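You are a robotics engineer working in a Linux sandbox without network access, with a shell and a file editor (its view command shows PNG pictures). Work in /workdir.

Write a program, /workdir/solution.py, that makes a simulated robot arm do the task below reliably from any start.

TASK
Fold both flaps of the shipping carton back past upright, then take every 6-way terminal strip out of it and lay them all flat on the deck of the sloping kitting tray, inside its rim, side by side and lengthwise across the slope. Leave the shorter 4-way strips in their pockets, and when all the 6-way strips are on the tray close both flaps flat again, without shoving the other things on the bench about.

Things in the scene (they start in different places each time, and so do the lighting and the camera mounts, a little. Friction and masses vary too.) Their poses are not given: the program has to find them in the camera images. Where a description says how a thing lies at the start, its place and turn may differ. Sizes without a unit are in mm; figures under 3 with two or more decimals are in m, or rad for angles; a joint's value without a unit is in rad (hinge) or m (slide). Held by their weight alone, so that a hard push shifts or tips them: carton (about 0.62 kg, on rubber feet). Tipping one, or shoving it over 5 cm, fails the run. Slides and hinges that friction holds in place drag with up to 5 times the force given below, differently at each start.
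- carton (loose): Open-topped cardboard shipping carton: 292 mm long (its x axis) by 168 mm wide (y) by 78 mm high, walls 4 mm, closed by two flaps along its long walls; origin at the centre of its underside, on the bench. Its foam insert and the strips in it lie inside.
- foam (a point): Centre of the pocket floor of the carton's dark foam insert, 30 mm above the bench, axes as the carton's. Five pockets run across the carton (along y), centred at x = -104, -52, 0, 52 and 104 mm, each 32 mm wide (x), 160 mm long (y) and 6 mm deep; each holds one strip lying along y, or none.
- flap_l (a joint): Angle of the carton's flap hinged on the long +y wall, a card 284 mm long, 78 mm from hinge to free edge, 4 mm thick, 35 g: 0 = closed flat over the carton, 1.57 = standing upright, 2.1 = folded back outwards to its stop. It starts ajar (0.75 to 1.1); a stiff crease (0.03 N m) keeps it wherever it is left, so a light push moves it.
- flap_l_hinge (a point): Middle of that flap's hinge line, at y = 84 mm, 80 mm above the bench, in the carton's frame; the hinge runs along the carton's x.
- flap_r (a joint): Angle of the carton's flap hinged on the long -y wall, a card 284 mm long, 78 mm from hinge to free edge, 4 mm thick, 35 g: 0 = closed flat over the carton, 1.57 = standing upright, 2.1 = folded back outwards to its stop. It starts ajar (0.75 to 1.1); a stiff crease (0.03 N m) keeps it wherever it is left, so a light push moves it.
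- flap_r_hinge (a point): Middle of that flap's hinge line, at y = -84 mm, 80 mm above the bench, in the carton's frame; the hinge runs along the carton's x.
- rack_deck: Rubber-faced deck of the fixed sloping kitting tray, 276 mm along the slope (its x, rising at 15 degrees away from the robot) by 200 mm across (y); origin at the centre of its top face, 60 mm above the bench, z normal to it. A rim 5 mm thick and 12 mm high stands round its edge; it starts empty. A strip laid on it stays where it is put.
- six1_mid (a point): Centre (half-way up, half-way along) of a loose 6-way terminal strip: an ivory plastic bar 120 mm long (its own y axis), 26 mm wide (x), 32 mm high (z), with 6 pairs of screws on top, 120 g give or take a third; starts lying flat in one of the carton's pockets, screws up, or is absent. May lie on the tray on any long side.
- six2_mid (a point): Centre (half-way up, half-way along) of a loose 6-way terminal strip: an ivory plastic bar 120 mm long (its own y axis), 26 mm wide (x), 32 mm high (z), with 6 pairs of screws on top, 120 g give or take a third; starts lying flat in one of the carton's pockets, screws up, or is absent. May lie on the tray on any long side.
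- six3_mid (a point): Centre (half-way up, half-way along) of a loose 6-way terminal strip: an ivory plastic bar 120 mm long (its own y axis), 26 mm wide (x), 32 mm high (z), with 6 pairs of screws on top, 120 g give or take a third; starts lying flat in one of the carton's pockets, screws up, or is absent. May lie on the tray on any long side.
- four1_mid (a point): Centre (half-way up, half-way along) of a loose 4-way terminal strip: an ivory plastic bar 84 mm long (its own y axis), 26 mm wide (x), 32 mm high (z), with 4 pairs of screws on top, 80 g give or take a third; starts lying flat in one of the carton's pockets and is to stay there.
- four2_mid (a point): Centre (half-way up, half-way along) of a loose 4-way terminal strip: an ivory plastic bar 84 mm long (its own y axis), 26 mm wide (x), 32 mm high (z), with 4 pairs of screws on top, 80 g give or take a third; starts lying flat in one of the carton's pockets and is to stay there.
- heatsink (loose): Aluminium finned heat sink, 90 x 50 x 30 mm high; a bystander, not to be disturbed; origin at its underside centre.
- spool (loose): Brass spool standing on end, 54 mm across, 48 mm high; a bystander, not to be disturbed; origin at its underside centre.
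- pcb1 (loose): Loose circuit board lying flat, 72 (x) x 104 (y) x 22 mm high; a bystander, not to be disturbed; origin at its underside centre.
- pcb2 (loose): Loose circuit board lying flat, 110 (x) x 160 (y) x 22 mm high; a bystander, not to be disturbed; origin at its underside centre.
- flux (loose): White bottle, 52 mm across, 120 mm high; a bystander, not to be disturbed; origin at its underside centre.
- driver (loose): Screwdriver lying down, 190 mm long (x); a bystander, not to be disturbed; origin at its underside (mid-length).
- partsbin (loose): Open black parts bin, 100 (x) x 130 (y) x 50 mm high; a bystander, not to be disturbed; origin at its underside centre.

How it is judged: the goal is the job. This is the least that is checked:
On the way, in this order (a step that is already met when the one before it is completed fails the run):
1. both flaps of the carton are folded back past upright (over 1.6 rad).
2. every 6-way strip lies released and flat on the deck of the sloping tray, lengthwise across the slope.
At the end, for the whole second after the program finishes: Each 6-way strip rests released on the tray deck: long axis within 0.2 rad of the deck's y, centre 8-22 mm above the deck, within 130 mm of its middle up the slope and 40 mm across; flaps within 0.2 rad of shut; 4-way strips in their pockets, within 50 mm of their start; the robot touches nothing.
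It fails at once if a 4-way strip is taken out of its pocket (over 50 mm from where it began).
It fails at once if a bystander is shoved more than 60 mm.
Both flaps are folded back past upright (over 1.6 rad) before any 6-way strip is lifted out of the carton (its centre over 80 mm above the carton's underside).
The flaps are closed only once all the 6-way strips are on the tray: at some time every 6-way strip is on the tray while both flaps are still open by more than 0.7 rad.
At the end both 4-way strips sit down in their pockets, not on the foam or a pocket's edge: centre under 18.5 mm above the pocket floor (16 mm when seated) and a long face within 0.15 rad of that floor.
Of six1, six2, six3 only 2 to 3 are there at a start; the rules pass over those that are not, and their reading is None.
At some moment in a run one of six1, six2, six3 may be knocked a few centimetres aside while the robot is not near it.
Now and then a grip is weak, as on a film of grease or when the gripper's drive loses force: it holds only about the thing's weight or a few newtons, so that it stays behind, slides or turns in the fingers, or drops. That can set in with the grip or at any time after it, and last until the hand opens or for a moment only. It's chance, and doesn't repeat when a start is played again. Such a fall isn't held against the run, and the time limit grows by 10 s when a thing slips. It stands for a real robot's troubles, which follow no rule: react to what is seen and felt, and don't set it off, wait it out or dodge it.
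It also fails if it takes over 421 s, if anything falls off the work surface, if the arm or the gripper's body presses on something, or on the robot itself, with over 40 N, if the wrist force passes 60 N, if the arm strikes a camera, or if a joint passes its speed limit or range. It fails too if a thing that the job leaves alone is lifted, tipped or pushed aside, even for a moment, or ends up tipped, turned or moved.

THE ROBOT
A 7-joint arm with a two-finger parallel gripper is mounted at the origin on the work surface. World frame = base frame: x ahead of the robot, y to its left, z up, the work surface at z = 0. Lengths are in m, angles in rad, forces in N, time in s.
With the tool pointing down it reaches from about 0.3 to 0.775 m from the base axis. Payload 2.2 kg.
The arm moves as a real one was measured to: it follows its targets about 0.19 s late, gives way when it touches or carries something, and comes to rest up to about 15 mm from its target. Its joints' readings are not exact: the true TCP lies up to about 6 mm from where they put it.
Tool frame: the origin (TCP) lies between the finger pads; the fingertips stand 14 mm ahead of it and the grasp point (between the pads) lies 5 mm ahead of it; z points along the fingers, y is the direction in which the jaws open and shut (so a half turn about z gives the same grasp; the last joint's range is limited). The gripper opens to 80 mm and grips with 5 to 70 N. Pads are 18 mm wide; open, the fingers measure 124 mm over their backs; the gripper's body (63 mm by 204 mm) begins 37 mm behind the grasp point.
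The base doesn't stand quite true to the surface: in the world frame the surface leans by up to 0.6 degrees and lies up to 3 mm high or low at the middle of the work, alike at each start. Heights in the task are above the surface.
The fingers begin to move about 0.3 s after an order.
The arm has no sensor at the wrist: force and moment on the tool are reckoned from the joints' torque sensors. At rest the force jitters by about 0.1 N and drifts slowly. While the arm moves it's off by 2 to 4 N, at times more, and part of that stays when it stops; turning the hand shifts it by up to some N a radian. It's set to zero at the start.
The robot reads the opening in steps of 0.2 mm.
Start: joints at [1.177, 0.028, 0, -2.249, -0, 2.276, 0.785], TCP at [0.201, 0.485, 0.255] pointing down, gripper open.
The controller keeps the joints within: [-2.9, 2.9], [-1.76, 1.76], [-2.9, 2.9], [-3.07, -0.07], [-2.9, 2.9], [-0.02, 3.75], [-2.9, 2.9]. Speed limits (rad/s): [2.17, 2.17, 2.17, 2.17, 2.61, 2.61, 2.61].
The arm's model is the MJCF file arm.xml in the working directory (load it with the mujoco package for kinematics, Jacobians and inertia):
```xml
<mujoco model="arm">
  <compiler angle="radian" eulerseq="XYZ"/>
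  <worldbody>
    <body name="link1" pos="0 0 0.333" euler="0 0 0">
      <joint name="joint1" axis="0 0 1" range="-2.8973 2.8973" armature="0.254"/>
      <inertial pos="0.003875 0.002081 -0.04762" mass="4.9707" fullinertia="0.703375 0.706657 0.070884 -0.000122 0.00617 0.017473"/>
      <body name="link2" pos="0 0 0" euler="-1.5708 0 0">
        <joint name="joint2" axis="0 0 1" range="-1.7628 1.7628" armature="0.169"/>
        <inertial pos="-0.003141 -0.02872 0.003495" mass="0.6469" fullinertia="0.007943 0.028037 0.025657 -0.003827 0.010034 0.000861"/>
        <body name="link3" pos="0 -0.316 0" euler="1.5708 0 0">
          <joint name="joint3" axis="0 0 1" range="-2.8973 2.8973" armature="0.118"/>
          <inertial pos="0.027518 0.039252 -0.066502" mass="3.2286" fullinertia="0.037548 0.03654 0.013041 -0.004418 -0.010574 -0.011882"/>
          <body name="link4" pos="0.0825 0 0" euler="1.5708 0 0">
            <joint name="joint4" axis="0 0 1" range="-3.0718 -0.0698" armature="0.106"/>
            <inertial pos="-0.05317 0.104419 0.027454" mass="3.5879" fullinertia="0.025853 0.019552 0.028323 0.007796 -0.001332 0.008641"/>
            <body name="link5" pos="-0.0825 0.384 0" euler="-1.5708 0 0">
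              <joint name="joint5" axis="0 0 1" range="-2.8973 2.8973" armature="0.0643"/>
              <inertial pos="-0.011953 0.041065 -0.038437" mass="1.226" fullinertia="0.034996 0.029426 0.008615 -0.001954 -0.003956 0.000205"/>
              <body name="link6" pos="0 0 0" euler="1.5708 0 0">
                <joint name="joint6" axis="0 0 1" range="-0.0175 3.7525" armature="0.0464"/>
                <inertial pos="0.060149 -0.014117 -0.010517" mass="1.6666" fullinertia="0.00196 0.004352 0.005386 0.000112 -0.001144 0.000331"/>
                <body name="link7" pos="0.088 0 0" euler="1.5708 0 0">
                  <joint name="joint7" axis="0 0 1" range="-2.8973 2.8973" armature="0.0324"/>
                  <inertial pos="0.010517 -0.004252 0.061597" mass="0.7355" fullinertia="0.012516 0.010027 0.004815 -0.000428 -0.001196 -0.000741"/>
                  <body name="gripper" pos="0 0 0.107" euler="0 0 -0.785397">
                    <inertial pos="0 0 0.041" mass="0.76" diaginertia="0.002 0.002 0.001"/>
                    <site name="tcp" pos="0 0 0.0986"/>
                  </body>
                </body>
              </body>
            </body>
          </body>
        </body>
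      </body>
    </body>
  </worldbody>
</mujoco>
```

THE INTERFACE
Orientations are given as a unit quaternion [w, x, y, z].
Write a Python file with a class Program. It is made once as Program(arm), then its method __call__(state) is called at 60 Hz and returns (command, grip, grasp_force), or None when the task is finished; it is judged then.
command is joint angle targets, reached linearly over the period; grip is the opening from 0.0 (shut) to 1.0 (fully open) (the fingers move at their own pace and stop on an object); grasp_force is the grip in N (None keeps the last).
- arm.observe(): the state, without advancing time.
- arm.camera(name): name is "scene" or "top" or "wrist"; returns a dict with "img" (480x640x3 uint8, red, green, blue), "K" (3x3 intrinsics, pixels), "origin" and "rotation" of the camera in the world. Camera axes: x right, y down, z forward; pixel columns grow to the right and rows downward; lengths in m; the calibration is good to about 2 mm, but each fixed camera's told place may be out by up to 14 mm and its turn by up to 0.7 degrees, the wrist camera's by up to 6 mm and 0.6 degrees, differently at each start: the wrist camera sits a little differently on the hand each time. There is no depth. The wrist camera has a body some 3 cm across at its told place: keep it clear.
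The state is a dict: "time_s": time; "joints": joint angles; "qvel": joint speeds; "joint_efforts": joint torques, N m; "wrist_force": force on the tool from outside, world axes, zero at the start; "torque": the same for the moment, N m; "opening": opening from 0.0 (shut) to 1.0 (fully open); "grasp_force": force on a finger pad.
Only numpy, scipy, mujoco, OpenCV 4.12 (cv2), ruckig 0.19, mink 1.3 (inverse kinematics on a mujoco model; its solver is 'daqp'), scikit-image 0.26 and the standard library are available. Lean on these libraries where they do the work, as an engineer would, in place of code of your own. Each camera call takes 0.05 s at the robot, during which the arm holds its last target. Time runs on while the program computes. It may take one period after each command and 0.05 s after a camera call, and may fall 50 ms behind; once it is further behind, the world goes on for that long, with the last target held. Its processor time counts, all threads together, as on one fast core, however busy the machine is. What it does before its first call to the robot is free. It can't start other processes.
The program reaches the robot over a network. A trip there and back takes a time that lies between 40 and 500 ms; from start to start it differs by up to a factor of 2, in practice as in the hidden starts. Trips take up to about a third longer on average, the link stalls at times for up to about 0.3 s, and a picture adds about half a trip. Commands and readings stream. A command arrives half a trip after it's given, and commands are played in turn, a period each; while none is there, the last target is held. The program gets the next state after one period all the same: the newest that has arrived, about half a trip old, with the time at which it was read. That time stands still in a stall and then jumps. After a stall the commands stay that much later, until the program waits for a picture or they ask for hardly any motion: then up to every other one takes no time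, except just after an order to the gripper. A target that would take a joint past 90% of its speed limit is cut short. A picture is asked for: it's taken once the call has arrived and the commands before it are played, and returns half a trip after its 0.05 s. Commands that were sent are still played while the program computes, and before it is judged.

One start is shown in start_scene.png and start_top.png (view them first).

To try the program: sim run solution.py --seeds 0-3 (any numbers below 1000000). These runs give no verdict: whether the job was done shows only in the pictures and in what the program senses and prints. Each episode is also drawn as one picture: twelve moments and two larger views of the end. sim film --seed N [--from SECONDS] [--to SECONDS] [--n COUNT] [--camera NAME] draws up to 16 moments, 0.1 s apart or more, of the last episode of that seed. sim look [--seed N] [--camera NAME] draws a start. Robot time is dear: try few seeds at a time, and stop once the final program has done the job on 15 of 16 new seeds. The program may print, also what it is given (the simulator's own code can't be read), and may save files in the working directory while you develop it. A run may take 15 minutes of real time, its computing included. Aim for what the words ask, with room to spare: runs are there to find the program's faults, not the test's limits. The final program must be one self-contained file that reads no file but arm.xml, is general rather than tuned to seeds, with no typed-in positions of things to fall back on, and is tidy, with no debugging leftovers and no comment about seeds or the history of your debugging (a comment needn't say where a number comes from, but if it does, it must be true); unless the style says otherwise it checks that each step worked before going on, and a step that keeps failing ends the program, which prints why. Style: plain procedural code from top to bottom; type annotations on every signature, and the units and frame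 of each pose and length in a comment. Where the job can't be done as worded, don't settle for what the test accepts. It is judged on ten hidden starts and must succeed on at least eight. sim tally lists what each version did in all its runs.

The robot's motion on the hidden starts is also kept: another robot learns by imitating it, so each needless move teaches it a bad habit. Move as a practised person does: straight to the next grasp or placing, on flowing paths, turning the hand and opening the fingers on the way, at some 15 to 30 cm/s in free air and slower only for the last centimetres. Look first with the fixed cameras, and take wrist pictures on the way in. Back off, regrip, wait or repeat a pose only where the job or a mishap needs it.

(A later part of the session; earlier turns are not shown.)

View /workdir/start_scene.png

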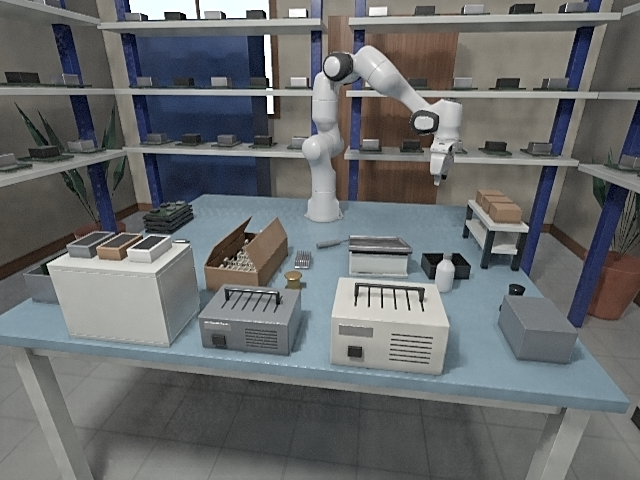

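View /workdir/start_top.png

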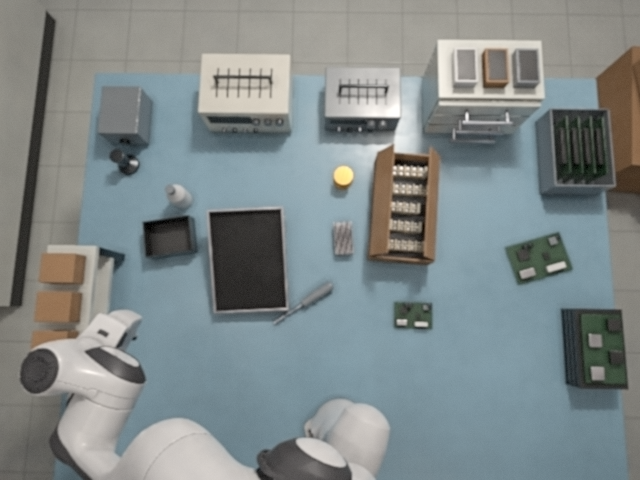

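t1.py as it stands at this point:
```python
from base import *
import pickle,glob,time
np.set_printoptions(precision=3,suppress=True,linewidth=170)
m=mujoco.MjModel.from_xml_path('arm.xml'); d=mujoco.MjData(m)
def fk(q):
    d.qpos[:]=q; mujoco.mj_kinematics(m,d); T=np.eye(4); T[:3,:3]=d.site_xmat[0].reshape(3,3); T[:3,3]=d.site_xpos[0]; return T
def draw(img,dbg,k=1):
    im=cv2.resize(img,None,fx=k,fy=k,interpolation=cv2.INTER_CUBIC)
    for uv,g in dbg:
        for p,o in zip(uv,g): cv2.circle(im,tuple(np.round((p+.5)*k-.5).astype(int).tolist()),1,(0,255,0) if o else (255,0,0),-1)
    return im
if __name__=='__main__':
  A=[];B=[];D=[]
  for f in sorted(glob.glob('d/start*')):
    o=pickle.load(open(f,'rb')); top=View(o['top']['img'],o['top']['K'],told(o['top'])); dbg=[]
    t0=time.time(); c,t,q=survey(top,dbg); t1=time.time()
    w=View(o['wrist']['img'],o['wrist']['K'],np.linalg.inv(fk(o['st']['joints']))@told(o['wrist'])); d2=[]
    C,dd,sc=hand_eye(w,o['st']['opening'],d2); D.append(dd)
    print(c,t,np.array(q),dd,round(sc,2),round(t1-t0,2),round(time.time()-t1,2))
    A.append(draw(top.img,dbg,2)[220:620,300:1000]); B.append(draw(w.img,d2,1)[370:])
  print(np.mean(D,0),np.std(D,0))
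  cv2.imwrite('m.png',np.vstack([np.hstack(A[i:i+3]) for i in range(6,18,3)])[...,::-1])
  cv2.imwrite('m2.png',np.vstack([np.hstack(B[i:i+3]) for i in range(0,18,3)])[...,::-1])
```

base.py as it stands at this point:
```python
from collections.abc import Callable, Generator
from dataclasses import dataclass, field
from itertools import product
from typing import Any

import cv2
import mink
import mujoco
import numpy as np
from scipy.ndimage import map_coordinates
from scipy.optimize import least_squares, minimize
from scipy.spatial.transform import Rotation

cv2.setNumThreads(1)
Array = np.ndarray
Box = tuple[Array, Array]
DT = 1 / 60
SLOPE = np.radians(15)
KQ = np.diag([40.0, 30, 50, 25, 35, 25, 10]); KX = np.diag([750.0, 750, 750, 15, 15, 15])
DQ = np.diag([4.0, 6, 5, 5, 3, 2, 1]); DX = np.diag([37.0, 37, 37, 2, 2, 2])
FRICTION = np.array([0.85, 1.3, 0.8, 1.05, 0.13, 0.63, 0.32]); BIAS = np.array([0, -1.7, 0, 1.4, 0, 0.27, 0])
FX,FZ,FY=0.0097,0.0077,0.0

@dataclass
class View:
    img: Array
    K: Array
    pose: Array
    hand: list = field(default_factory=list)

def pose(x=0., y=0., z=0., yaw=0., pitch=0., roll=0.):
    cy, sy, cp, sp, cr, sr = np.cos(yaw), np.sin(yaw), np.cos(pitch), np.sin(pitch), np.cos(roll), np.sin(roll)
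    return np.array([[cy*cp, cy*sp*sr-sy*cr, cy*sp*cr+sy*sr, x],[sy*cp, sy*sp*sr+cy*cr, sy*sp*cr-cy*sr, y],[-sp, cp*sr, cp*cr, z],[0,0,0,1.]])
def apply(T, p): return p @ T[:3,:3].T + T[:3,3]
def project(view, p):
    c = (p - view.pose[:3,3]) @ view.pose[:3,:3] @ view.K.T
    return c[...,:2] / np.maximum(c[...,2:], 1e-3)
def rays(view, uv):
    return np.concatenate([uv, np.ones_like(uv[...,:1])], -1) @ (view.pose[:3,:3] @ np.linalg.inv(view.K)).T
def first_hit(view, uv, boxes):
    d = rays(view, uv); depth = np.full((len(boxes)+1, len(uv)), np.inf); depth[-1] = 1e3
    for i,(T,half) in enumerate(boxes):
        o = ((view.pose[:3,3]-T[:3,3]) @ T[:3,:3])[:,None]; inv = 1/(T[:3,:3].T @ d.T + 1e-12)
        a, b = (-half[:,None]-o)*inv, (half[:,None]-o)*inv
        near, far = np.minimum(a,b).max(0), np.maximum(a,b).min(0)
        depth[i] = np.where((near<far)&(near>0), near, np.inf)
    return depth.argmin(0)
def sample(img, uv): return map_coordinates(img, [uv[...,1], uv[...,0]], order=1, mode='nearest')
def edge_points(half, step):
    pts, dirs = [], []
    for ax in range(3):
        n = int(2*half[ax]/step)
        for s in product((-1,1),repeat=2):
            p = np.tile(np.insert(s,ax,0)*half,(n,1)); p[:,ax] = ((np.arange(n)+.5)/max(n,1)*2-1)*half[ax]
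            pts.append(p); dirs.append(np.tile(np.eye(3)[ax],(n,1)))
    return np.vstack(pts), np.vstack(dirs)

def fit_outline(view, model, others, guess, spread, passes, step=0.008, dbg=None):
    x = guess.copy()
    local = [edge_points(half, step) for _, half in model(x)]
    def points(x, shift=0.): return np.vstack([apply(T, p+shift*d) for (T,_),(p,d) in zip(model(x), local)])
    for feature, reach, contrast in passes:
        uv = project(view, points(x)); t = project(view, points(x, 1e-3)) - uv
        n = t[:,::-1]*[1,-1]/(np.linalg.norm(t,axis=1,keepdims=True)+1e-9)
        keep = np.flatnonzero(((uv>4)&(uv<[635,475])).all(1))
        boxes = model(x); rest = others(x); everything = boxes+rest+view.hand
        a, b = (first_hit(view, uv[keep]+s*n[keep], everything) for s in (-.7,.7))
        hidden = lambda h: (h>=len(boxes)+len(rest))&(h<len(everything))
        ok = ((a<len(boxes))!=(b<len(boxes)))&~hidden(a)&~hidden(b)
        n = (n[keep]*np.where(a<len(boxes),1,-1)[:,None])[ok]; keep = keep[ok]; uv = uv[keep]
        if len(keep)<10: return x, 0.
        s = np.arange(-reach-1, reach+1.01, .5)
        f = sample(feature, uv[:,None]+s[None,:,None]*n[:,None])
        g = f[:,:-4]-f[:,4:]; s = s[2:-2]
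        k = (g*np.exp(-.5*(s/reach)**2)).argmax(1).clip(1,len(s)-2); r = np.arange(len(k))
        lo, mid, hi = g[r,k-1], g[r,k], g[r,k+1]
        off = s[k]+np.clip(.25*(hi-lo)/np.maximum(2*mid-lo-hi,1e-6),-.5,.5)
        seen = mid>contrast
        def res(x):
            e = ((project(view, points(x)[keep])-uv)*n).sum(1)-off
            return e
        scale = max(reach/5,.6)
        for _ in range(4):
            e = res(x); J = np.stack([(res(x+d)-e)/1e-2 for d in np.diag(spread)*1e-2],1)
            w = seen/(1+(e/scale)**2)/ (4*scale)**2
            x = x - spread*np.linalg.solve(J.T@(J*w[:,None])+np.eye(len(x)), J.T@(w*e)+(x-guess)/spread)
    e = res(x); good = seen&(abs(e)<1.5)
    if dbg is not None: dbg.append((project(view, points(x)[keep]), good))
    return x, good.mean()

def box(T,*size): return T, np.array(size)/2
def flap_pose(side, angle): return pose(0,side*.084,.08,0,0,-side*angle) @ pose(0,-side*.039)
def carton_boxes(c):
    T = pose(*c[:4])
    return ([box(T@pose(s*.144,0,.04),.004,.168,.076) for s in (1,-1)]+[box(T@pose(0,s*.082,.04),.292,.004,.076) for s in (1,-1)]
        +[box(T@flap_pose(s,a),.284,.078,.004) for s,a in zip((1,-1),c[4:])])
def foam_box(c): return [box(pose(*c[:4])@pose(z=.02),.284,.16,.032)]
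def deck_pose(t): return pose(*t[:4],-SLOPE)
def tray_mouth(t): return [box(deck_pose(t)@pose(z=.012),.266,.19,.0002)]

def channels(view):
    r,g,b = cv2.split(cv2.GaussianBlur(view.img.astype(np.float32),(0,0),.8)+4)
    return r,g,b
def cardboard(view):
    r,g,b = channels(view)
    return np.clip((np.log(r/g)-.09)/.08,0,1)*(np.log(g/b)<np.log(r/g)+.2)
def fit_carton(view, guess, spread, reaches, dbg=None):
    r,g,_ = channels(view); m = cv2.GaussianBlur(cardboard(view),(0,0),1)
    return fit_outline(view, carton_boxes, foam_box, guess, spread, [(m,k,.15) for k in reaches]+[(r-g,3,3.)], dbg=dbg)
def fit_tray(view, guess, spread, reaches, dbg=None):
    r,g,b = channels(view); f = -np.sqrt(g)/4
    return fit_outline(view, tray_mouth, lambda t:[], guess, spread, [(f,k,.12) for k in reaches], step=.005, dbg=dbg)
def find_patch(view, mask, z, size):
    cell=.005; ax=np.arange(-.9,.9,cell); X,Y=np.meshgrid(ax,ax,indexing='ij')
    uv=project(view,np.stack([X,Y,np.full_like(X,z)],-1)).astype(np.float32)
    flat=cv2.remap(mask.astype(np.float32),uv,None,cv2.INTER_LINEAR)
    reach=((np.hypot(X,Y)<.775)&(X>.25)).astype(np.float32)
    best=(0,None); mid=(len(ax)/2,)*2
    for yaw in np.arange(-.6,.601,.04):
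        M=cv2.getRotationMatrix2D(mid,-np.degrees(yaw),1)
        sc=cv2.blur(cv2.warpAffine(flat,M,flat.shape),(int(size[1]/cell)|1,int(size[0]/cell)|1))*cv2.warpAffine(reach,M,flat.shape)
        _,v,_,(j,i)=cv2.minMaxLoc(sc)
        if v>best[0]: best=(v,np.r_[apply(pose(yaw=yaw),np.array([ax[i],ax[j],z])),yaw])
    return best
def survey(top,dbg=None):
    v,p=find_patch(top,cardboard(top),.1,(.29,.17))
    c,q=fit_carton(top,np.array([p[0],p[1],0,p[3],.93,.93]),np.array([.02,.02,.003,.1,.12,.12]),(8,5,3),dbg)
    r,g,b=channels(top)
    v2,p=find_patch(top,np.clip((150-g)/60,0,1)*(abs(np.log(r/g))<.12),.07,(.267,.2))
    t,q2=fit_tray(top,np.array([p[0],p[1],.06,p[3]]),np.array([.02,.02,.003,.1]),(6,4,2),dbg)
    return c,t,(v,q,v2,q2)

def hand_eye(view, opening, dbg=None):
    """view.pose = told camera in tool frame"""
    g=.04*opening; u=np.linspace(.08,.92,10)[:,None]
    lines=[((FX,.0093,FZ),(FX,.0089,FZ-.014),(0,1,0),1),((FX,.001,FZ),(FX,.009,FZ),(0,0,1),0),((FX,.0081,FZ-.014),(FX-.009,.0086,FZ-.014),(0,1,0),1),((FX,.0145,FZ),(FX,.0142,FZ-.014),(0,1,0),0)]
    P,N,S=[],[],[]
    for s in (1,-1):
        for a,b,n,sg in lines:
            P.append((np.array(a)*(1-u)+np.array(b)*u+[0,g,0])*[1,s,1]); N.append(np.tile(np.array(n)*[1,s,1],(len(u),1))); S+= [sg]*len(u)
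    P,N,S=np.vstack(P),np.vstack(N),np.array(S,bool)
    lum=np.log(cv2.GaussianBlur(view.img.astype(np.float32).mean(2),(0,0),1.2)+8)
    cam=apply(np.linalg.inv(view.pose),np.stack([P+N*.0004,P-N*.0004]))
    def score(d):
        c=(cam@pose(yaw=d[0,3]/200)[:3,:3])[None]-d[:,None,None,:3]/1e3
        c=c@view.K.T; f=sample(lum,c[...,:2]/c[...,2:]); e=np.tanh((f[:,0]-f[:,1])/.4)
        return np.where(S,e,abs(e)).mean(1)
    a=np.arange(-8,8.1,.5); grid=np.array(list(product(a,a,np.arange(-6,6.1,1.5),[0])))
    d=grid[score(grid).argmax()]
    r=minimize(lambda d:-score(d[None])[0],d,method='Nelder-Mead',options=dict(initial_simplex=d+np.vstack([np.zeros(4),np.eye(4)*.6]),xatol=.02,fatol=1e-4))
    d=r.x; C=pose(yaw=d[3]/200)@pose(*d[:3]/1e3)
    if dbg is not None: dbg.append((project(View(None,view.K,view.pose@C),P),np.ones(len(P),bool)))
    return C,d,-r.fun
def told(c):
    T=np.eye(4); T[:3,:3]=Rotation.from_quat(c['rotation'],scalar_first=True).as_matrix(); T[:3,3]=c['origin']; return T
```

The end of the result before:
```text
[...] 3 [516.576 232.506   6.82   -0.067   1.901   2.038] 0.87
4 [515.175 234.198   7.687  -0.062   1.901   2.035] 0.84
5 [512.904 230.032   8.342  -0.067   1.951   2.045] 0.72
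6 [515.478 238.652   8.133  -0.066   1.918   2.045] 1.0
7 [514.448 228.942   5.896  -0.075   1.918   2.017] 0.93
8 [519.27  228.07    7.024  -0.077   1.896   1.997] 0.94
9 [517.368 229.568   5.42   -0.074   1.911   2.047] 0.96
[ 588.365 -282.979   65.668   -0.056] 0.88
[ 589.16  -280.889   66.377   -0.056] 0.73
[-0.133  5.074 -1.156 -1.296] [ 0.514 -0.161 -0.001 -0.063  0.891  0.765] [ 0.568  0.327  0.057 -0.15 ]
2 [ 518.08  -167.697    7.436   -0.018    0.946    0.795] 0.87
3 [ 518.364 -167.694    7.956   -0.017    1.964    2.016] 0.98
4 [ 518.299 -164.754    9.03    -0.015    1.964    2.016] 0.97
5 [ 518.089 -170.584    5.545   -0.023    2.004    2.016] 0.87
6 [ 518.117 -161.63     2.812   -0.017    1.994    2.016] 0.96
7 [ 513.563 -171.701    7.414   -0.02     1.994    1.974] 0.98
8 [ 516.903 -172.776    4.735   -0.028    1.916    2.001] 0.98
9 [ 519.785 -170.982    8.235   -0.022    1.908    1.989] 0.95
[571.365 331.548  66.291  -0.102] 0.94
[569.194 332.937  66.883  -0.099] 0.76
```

```bash
cd /workdir; cat > t4.py <<'E'
from t1 import *
import base
def undist(img,K,k1): return cv2.undistort(img,K,np.array([k1,0,0,0]))
# collect edge measurements with free 6-dof, report residual against k1
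src=open('base.py').read().replace("return x, good.mean()","return x, np.mean(np.minimum(e[seen]**2,4))**.5")
ns={}; exec(src,ns)
for k1 in (0.01,0,-.01,-.02,-.03,-.04,-.05,-.06,-.08):
 out=[]
 for f in sorted(glob.glob('d/ex2*')):
    log,p=pickle.load(open(f,'rb')); V=lambda c:View(undist(c['img'],c['K'],k1 if c['name']=='wrist' else 0),c['K'],told(c))
    c,t,q=survey(V(p[0])); 
    for i in range(2,12):
        v=V(p[i]); T=fk(p[i]['st']['joints']); g=p[i]['st']['opening']*.04
        v.hand=[box(T@pose(0,s*(g+.02),-.012),.032,.054,.056) for s in (1,-1)]
        if i==3: c[4:]=2.
        r,g,_=channels(v)
        if i<10:
            c,q=fit_carton(v,c,np.array([.02,.02,.01,.04,.15,.15]),(40,20,8,4))
            mod=lambda x:[(pose(*x[:4],*x[6:])@T,h) for T,h in carton_boxes(np.r_[0,0,0,0,x[4:6]])]
            x,e=ns['fit_outline'](v,mod,foam_box,np.r_[c,0,0],np.array([.03,.03,.03,.1,.3,.3,.1,.1]),[(r-g,4,3.)]*3)
        else:
            t,q=fit_tray(v,t,np.array([.02,.02,.008,.04]),(40,20,8,3))
            x,e=ns['fit_outline'](v,lambda x:[box(pose(*x)@pose(z=.012),.266,.19,.0002)],lambda x:[],np.r_[t,-SLOPE,0],np.array([.03,.03,.03,.1,.1,.1]),[(-np.sqrt(g)/4,4,.12)]*3)
        out.append(e)
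        if k1==-.03: print(i,x)
 print(k1,np.mean(out),np.array(out).round(2))
E
OMP_NUM_THREADS=1 python t4.py
```

```text
0.01 0.4502094488199634 [0.52 0.35 0.8  0.77 0.79 0.29 0.32 0.4  0.29 0.3  0.55 0.37 0.9  0.34 0.16 0.32 0.32 0.53 0.42 0.24]
0 0.43861890615631716 [0.45 0.36 0.79 0.72 0.85 0.27 0.29 0.41 0.24 0.23 0.55 0.39 0.87 0.38 0.21 0.33 0.31 0.48 0.41 0.22]
-0.01 0.4300250825356261 [0.39 0.43 0.81 0.69 0.87 0.3  0.33 0.43 0.25 0.27 0.36 0.4  0.45 0.39 0.26 0.34 0.36 0.53 0.38 0.36]
-0.02 0.467174651676397 [0.4  0.54 0.86 0.75 0.85 0.31 0.34 0.44 0.24 0.4  0.38 0.54 0.48 0.45 0.23 0.31 0.38 0.52 0.38 0.53]
2 [ 0.515  0.232  0.    -0.063  1.086  0.954 -0.01  -0.018]
3 [ 0.515  0.231  0.    -0.062  1.879  2.005 -0.024 -0.024]
4 [ 0.513  0.235  0.001 -0.06   1.903  2.15   0.004  0.001]
5 [ 0.512  0.229 -0.002 -0.066  1.958  2.136  0.004 -0.017]
6 [ 0.514  0.241  0.002 -0.062  1.937  2.149 -0.009  0.007]
7 [ 0.512  0.229 -0.001 -0.07   1.928  2.024 -0.003  0.001]
8 [ 0.521  0.231  0.003 -0.068  1.852  2.021 -0.013 -0.011]
9 [ 0.516  0.231 -0.001 -0.068  1.909  2.07  -0.003  0.001]
10 [ 0.589 -0.283  0.058 -0.051 -0.258 -0.028]
11 [ 0.589 -0.281  0.059 -0.05  -0.256 -0.025]
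2 [ 0.519 -0.165  0.002 -0.024  0.923  0.817 -0.001 -0.016]
3 [ 0.519 -0.166  0.003 -0.023  1.879  2.    -0.    -0.022]
4 [ 0.519 -0.163  0.003 -0.021  1.952  2.04  -0.003 -0.02 ]
5 [ 0.518 -0.167 -0.002 -0.03   1.954  2.048  0.025 -0.035]
6 [ 0.518 -0.158 -0.002 -0.025  1.983  2.048  0.004  0.007]
7 [ 0.515 -0.168  0.002 -0.027  2.002  1.983 -0.001 -0.002]
8 [ 0.521 -0.174  0.003 -0.029  1.881  2.011 -0.002 -0.023]
9 [ 0.522 -0.169  0.003 -0.028  1.902  2.019  0.006 -0.007]
10 [ 0.573  0.335  0.061 -0.104 -0.284 -0.002]
11 [ 0.57   0.336  0.062 -0.102 -0.282 -0.008]
-0.03 0.5418094819170818 [0.44 0.7  0.91 0.74 0.93 0.28 0.36 0.49 0.29 0.59 0.42 0.69 0.65 0.58 0.24 0.42 0.39 0.57 0.42 0.72]
-0.04 0.5705545907327496 [0.54 0.79 1.02 0.8  0.3  0.29 0.41 0.56 0.34 0.8  0.49 0.83 0.31 0.87 0.13 0.51 0.41 0.64 0.49 0.89]
-0.05 0.6319437546907339 [0.64 0.87 1.06 0.89 0.3  0.31 0.46 0.65 0.42 0.91 0.6  0.93 0.3  0.97 0.23 0.47 0.43 0.7  0.54 0.98]
-0.06 0.680373728633108 [0.77 0.93 1.15 0.91 0.38 0.34 0.5  0.74 0.5  1.03 0.71 0.6  0.27 1.07 0.22 0.53 0.51 0.79 0.6  1.07]
-0.08 0.7677116649018673 [0.97 1.08 1.24 1.01 0.39 0.4  0.59 0.89 0.62 1.15 0.93 0.68 0.3  1.18 0.26 0.54 0.57 0.92 0.68 0.97]
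```

```bash
cd /workdir; cat > t5.py <<'E'
from t1 import *
mod=lambda x:[(pose(*x[:4],*x[6:])@T,h) for T,h in carton_boxes(np.r_[0,0,0,0,x[4:6]])]
for f in sorted(glob.glob('d/ex2*')):
    log,p=pickle.load(open(f,'rb')); V=lambda c:View(c['img'],c['K'],told(c))
    c,t,q=survey(V(p[0])); c0=c.copy(); t0=t.copy()
    w=V(p[1]); E=np.linalg.inv(fk(p[1]['st']['joints']))@w.pose; w.pose=E; C,dd,sc=hand_eye(w,1.)
    M=[]
    for i in range(2,12):
        v=V(p[i]); v.pose=v.pose@C; T=fk(p[i]['st']['joints']); g=p[i]['st']['opening']*.04
        v.hand=[box(T@pose(0,s*(g+.02),-.012),.032,.054,.056) for s in (1,-1)]
        if i==3: c[4:]=2.
        r,g,_=channels(v)
        if i<10:
            c,q=fit_carton(v,c,np.array([.02,.02,.01,.04,.15,.15]),(40,20,8,4))
            x,e=fit_outline(v,mod,foam_box,np.r_[c,0,0],np.array([.03,.03,.03,.1,.3,.3,.1,.1]),[(r-g,6,3.),(r-g,4,3.),(r-g,3,3.)]); O=pose(*x[:4],*x[6:])
        else:
            t,q=fit_tray(v,t,np.array([.02,.02,.008,.04]),(40,20,8,3))
            x,e=fit_outline(v,lambda x:[box(pose(*x)@pose(z=.012),.266,.19,.0002)],lambda x:[],np.r_[t,-SLOPE,0],np.array([.03,.03,.03,.1,.1,.1]),[(-np.sqrt(g)/4,4,.12)]*3); O=pose(*x)
        print(i,x,round(e,2))
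        if i not in (4,5,6): M.append((p[i]['st']['joints'],np.linalg.inv(v.pose)@O,i>=10))
    def res(z):
        out=[]
        for q,O,tr in M:
            W=fk(q+z[:7])@pose(0,0,0,0,*z[7:9])@E@C@O; ref=pose(*z[9:13],*z[13:15]) if not tr else pose(*z[15:19],z[13]-SLOPE,z[14])
            out+=[(W[:3,3]-ref[:3,3])/.001,Rotation.from_matrix(W[:3,:3]@ref[:3,:3].T).as_rotvec()/.005]
        return np.concatenate(out+[z[:7]/np.array([.01,.01,.01,.01,.03,.03,.03]),z[7:9]/.007,z[13:15]/.007,[(z[12]-c0[3])/.008,(z[18]-t0[3])/.008,z[11]/.003,(z[17]-.06)/.003]])
    r=least_squares(res,np.r_[np.zeros(9),c[:4],0,0,t]); print('dq',r.x[:7],'cam',r.x[7:9],r.x[9:15],r.x[15:],r.cost); print(r.fun[:42].reshape(-1,6).round(1))
E
OMP_NUM_THREADS=1 python t5.py
```

```text
2 [ 0.517  0.23   0.005 -0.07   1.072  0.963 -0.008 -0.029] 0.98
3 [ 0.517  0.23   0.005 -0.069  1.876  2.026 -0.015 -0.027] 1.0
4 [ 0.516  0.234  0.004 -0.066  1.902  2.141  0.016 -0.002] 0.88
5 [ 0.514  0.229  0.005 -0.068  1.963  2.153  0.007 -0.012] 0.9
6 [ 0.515  0.239  0.007 -0.068  1.932  2.154 -0.004  0.003] 0.88
7 [ 0.515  0.227  0.003 -0.076  1.929  2.039 -0.002 -0.015] 0.98
8 [ 0.52   0.229  0.01  -0.073  1.847  2.011 -0.008 -0.015] 1.0
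9 [ 0.517  0.23   0.004 -0.071  1.908  2.068 -0.008 -0.001] 0.98
10 [ 0.589 -0.284  0.063 -0.058 -0.258 -0.032] 1.0
11 [ 0.59  -0.282  0.064 -0.056 -0.258 -0.031] 1.0
dq [-0.004  0.002 -0.005 -0.005  0.02  -0.001  0.023] cam [-0.    -0.006] [ 0.513  0.23   0.002 -0.114  0.001 -0.008] [ 0.587 -0.284  0.06  -0.107] 28.181907511934803
[[ 0.2  0.2 -0.6 -2.2  0.1  0.1]
 [-1.  -0.2 -1.2 -2.1 -0.9  0.3]
 [ 0.   0.5 -1.2  1.4  0.9 -0.5]
 [ 0.9 -0.9  4.5 -0.1  1.3  0.2]
 [-0.1  0.4 -1.3  2.6 -0.1  0.2]
 [ 0.  -0.3 -0.7 -0.1 -0.5 -0.1]
 [-0.   0.3  0.7 -0.3 -0.4  0. ]]
2 [ 0.518 -0.17   0.005 -0.02   0.909  0.82   0.004 -0.027] 0.95
3 [ 0.518 -0.17   0.006 -0.019  1.871  2.013  0.004 -0.027] 0.98
4 [ 0.519 -0.167  0.006 -0.017  1.94   2.135  0.012  0.005] 0.85
5 [ 0.518 -0.171  0.006 -0.02   1.941  2.067  0.016 -0.026] 1.0
6 [ 0.518 -0.162  0.002 -0.021  1.944  2.067  0.007  0.008] 1.0
7 [ 0.514 -0.173  0.005 -0.023  1.96   2.013  0.003 -0.015] 0.98
8 [ 0.518 -0.173  0.007 -0.025  1.865  2.013  0.003 -0.024] 0.99
9 [ 0.519 -0.171  0.005 -0.022  1.905  2.025  0.004 -0.005] 0.99
10 [ 0.571  0.331  0.064 -0.101 -0.28  -0.009] 1.0
11 [ 0.569  0.332  0.064 -0.098 -0.278 -0.018] 1.0
dq [-0.006  0.005 -0.005 -0.003  0.026  0.004  0.017] cam [-0.002 -0.003] [ 0.518 -0.167  0.002 -0.063 -0.001  0.001] [ 0.569  0.328  0.059 -0.147] 12.994757062507706
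[[-0.1 -0.3 -0.4 -1.7  0.3 -0. ]
 [-0.5 -0.2  0.1 -1.7  0.5  0. ]
 [ 0.2  0.5  0.   1.2 -0.7  0.3]
 [ 0.1 -0.3  1.2 -0.7  0.5 -0. ]
 [ 0.3  0.2 -0.7  2.7  0.5 -0.2]
 [ 0.1 -0.  -0.6  1.1 -0.7  0.4]
 [-0.1  0.   0.5 -0.9 -0.6 -0.1]]
```

```bash
cd /workdir; cat > t6.py <<'E'
from t1 import *
rows=[]
fs=sorted(glob.glob('d/ex2*')); f1=sorted(glob.glob('d/ex1*'))
for f,i in ((fs[0],4),(fs[1],4),(f1[1],3),(fs[0],7)):
    im=pickle.load(open(f,'rb'))[1][i]['img']; r,g,b=channels(View(im,0,0)); a=np.log(r/g); e=np.log(g/b)
    cm=lambda x:cv2.applyColorMap(np.clip(x,0,255).astype(np.uint8),cv2.COLORMAP_TURBO)
    y=(g-b)-1.0*np.abs(r-g-.03*g)
    rows.append(np.hstack([im[...,::-1],cm(64+y*6),cm(64+y/(g+20)*1200)]))
cv2.imwrite('m.png',np.vstack(rows))
im=pickle.load(open(fs[1],'rb'))[1][4]['img']
cv2.imwrite('m2.png',cv2.resize(im[50:340,280:600,::-1],None,fx=4,fy=4,interpolation=cv2.INTER_CUBIC))
E
python t6.py
```

View /workdir/m.png

View /workdir/m2.png

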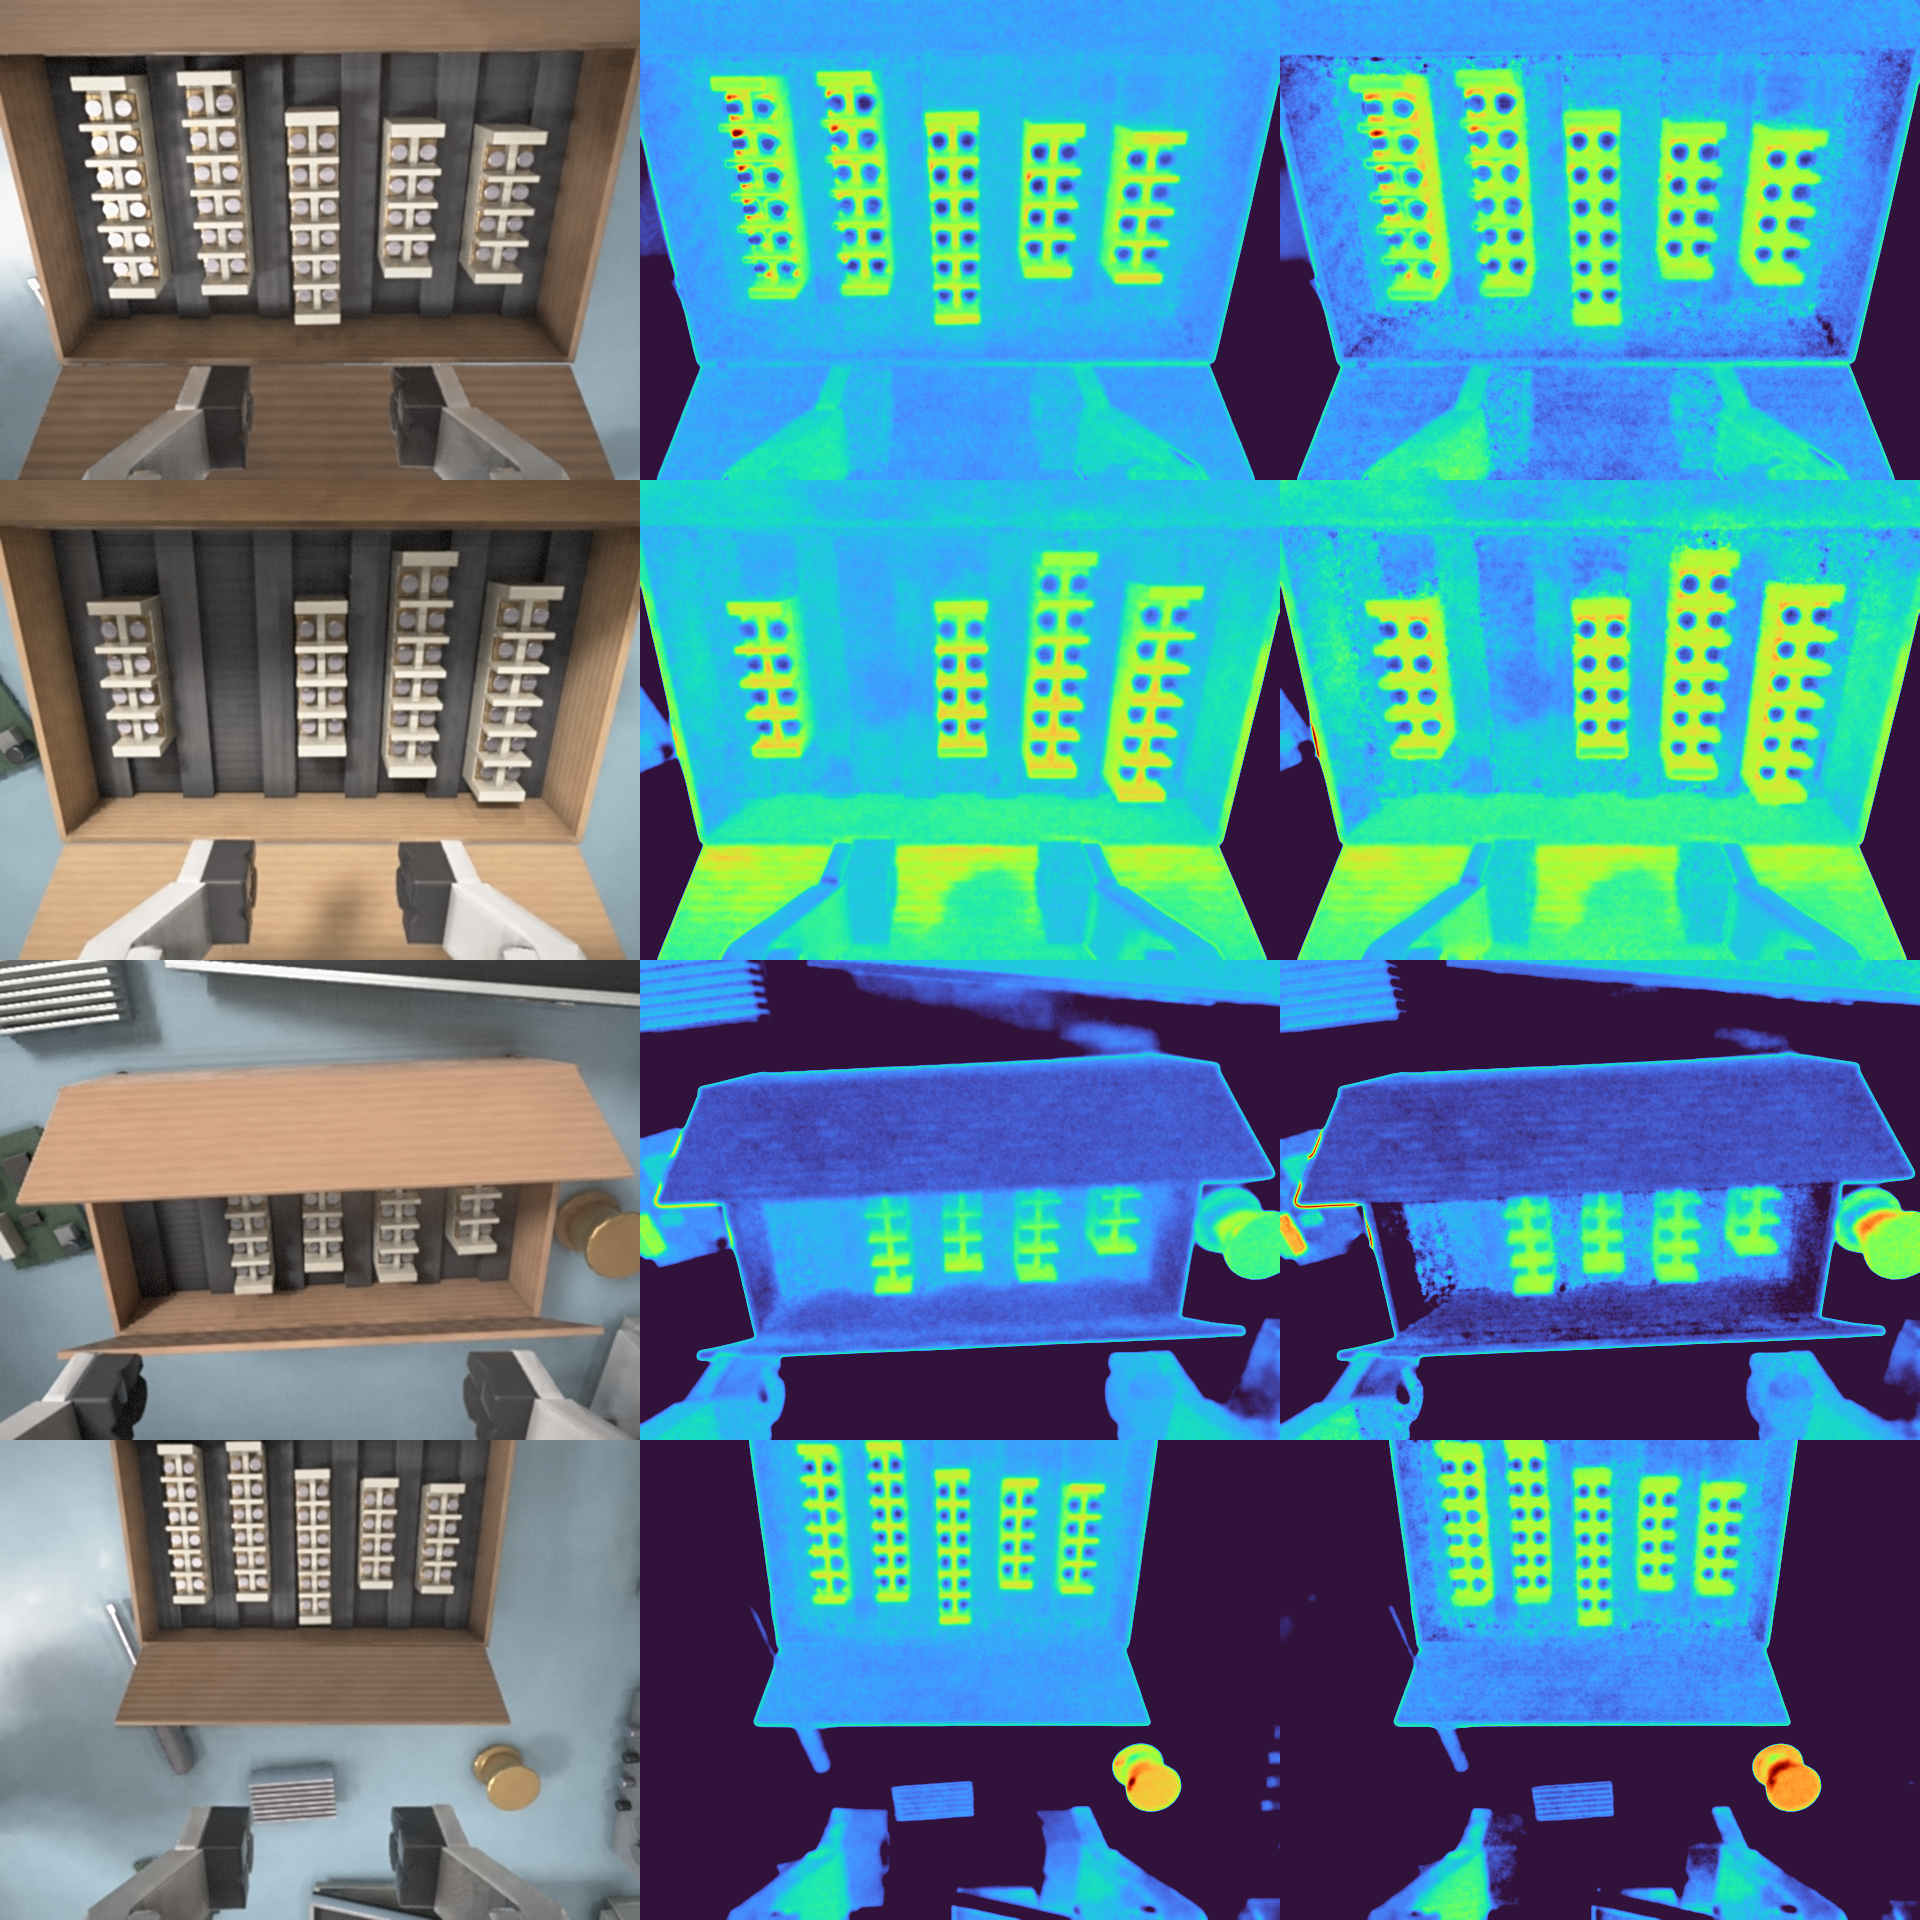

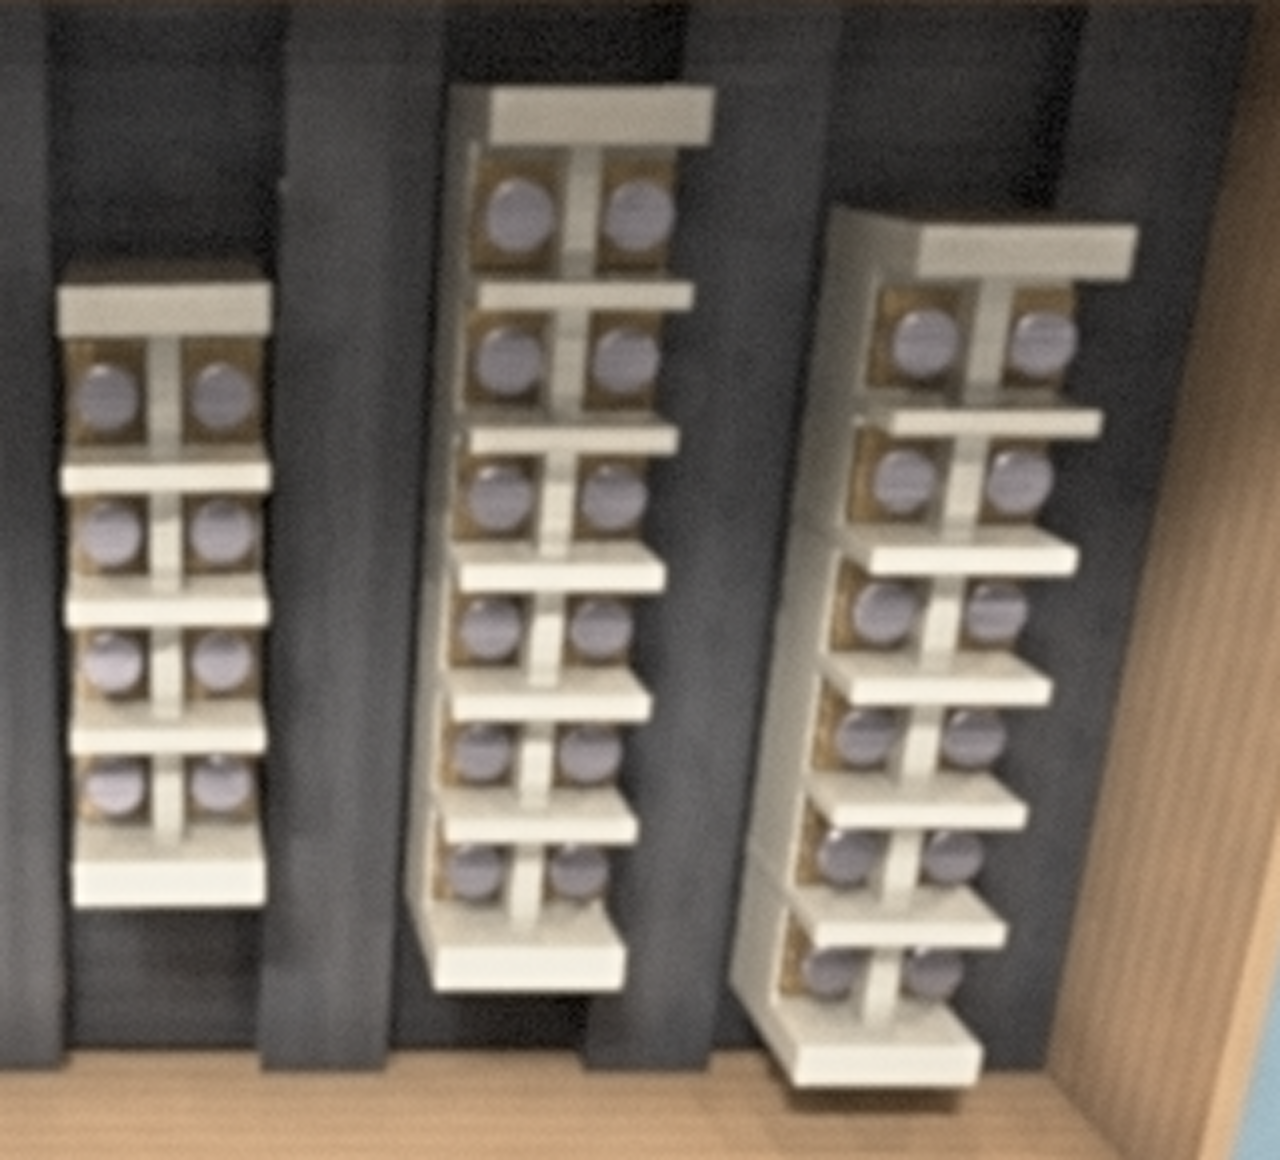

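```bash
cd /workdir; cat > t7.py <<'E'
from t1 import *
o=pickle.load(open(sorted(glob.glob('d/start*'))[-1],'rb'))
a=cv2.resize(o['top']['img'][20:220,170:570],None,fx=4,fy=4,interpolation=cv2.INTER_CUBIC)
b=cv2.resize(o['scene']['img'][200:400,40:440],None,fx=4,fy=4,interpolation=cv2.INTER_CUBIC)
cv2.imwrite('m.png',np.vstack([a,b])[...,::-1])
E
python t7.py
```

View /workdir/m.png

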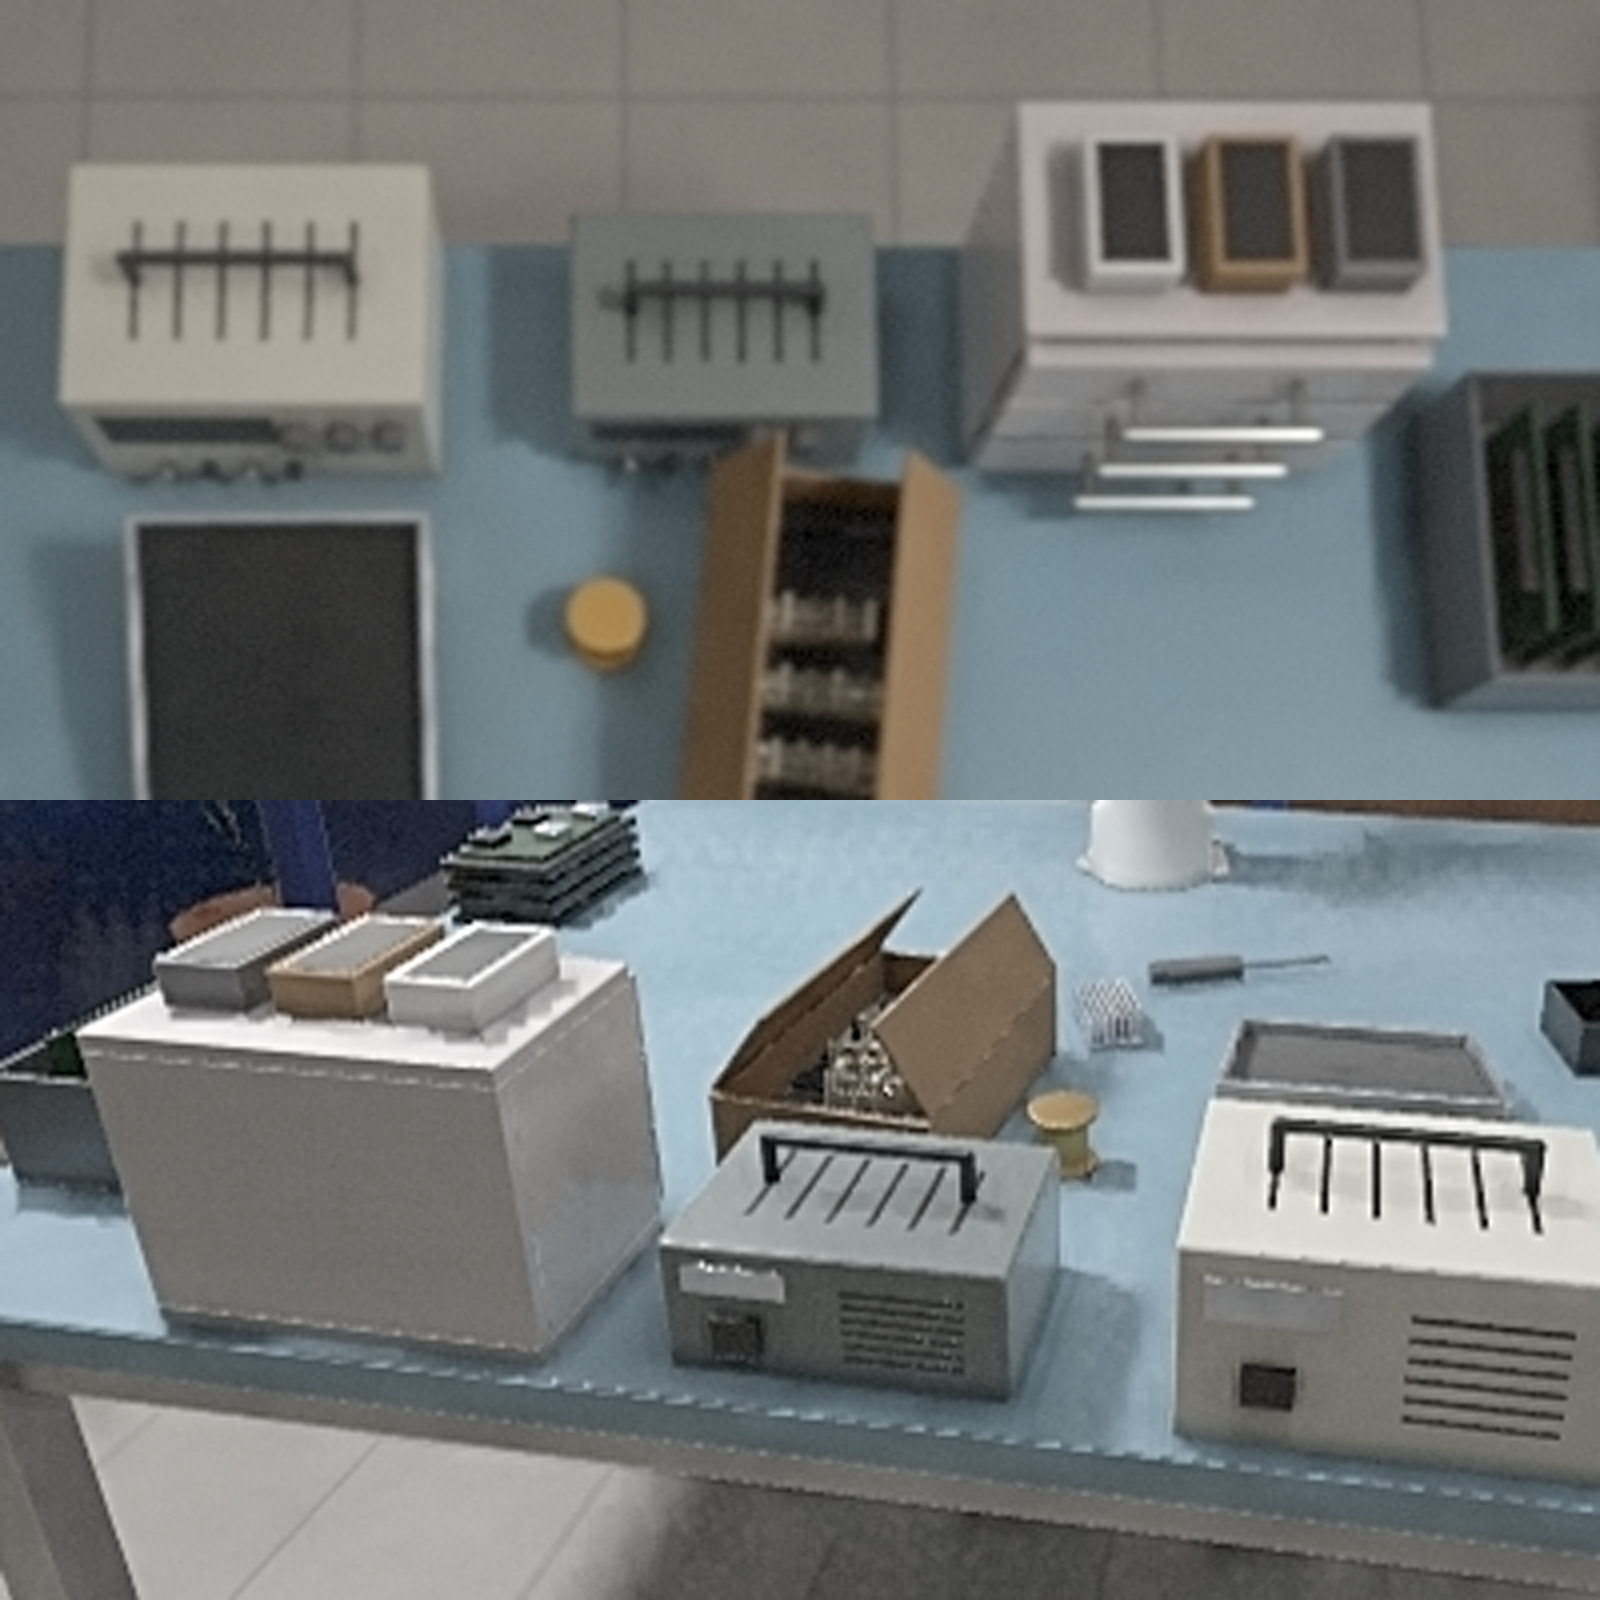

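```bash
cd /workdir; cat > t7.py <<'E'
from t1 import *
o=pickle.load(open(sorted(glob.glob('d/start*'))[-1],'rb'))
V=lambda c:View(c['img'],c['K'],told(c)); A,B=V(o['top']),V(o['scene'])
def tri(a,b):
    a=np.array(a)/4+[170,20]-.375; b=(np.array(b)-[0,800])/4+[40,200]-.375
    r=least_squares(lambda p:np.r_[project(A,p)-a,project(B,p)-b],[.8,0,.1]); return r.x,r.fun
print('grey',tri((573,416),(1055,1150)),tri((877,414),(750,1122)))
print('cream',tri((435,402),(1205,1098)))
print('cab',tri((1030,338),(628,962)))
print('flap',tri((782,432),(876,1028)))
for uv,z in (((1160,503),.04),((1190,470),.1),((1220,434),.16),((700,465),0),((250,468),0),((1100,468),0)):
    d=rays(A,np.array(uv)/4+[170,20]); print(A.pose[:3,3]+d*(z-A.pose[2,3])/d[2])
E
python t7.py
```

```text
grey (array([0.83 , 0.063, 0.095]), array([ 2.296, -0.402,  2.237,  0.141])) (array([ 0.834, -0.142,  0.096]), array([ 2.574, -0.858,  2.62 ,  0.609]))
cream (array([0.82 , 0.155, 0.136]), array([ 1.092, -0.111,  1.073, -0.019]))
cab (array([ 0.835, -0.216,  0.205]), array([ 1.811, -0.775,  1.98 ,  0.656]))
flap (array([ 0.795, -0.068,  0.154]), array([ 1.29 , -0.36 ,  1.386,  0.242]))
[ 0.792 -0.342  0.04 ]
[ 0.792 -0.343  0.1  ]
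[ 0.791 -0.342  0.16 ]
[ 0.833 -0.023  0.   ]
[0.828 0.303 0.   ]
[ 0.833 -0.313  0.   ]
```

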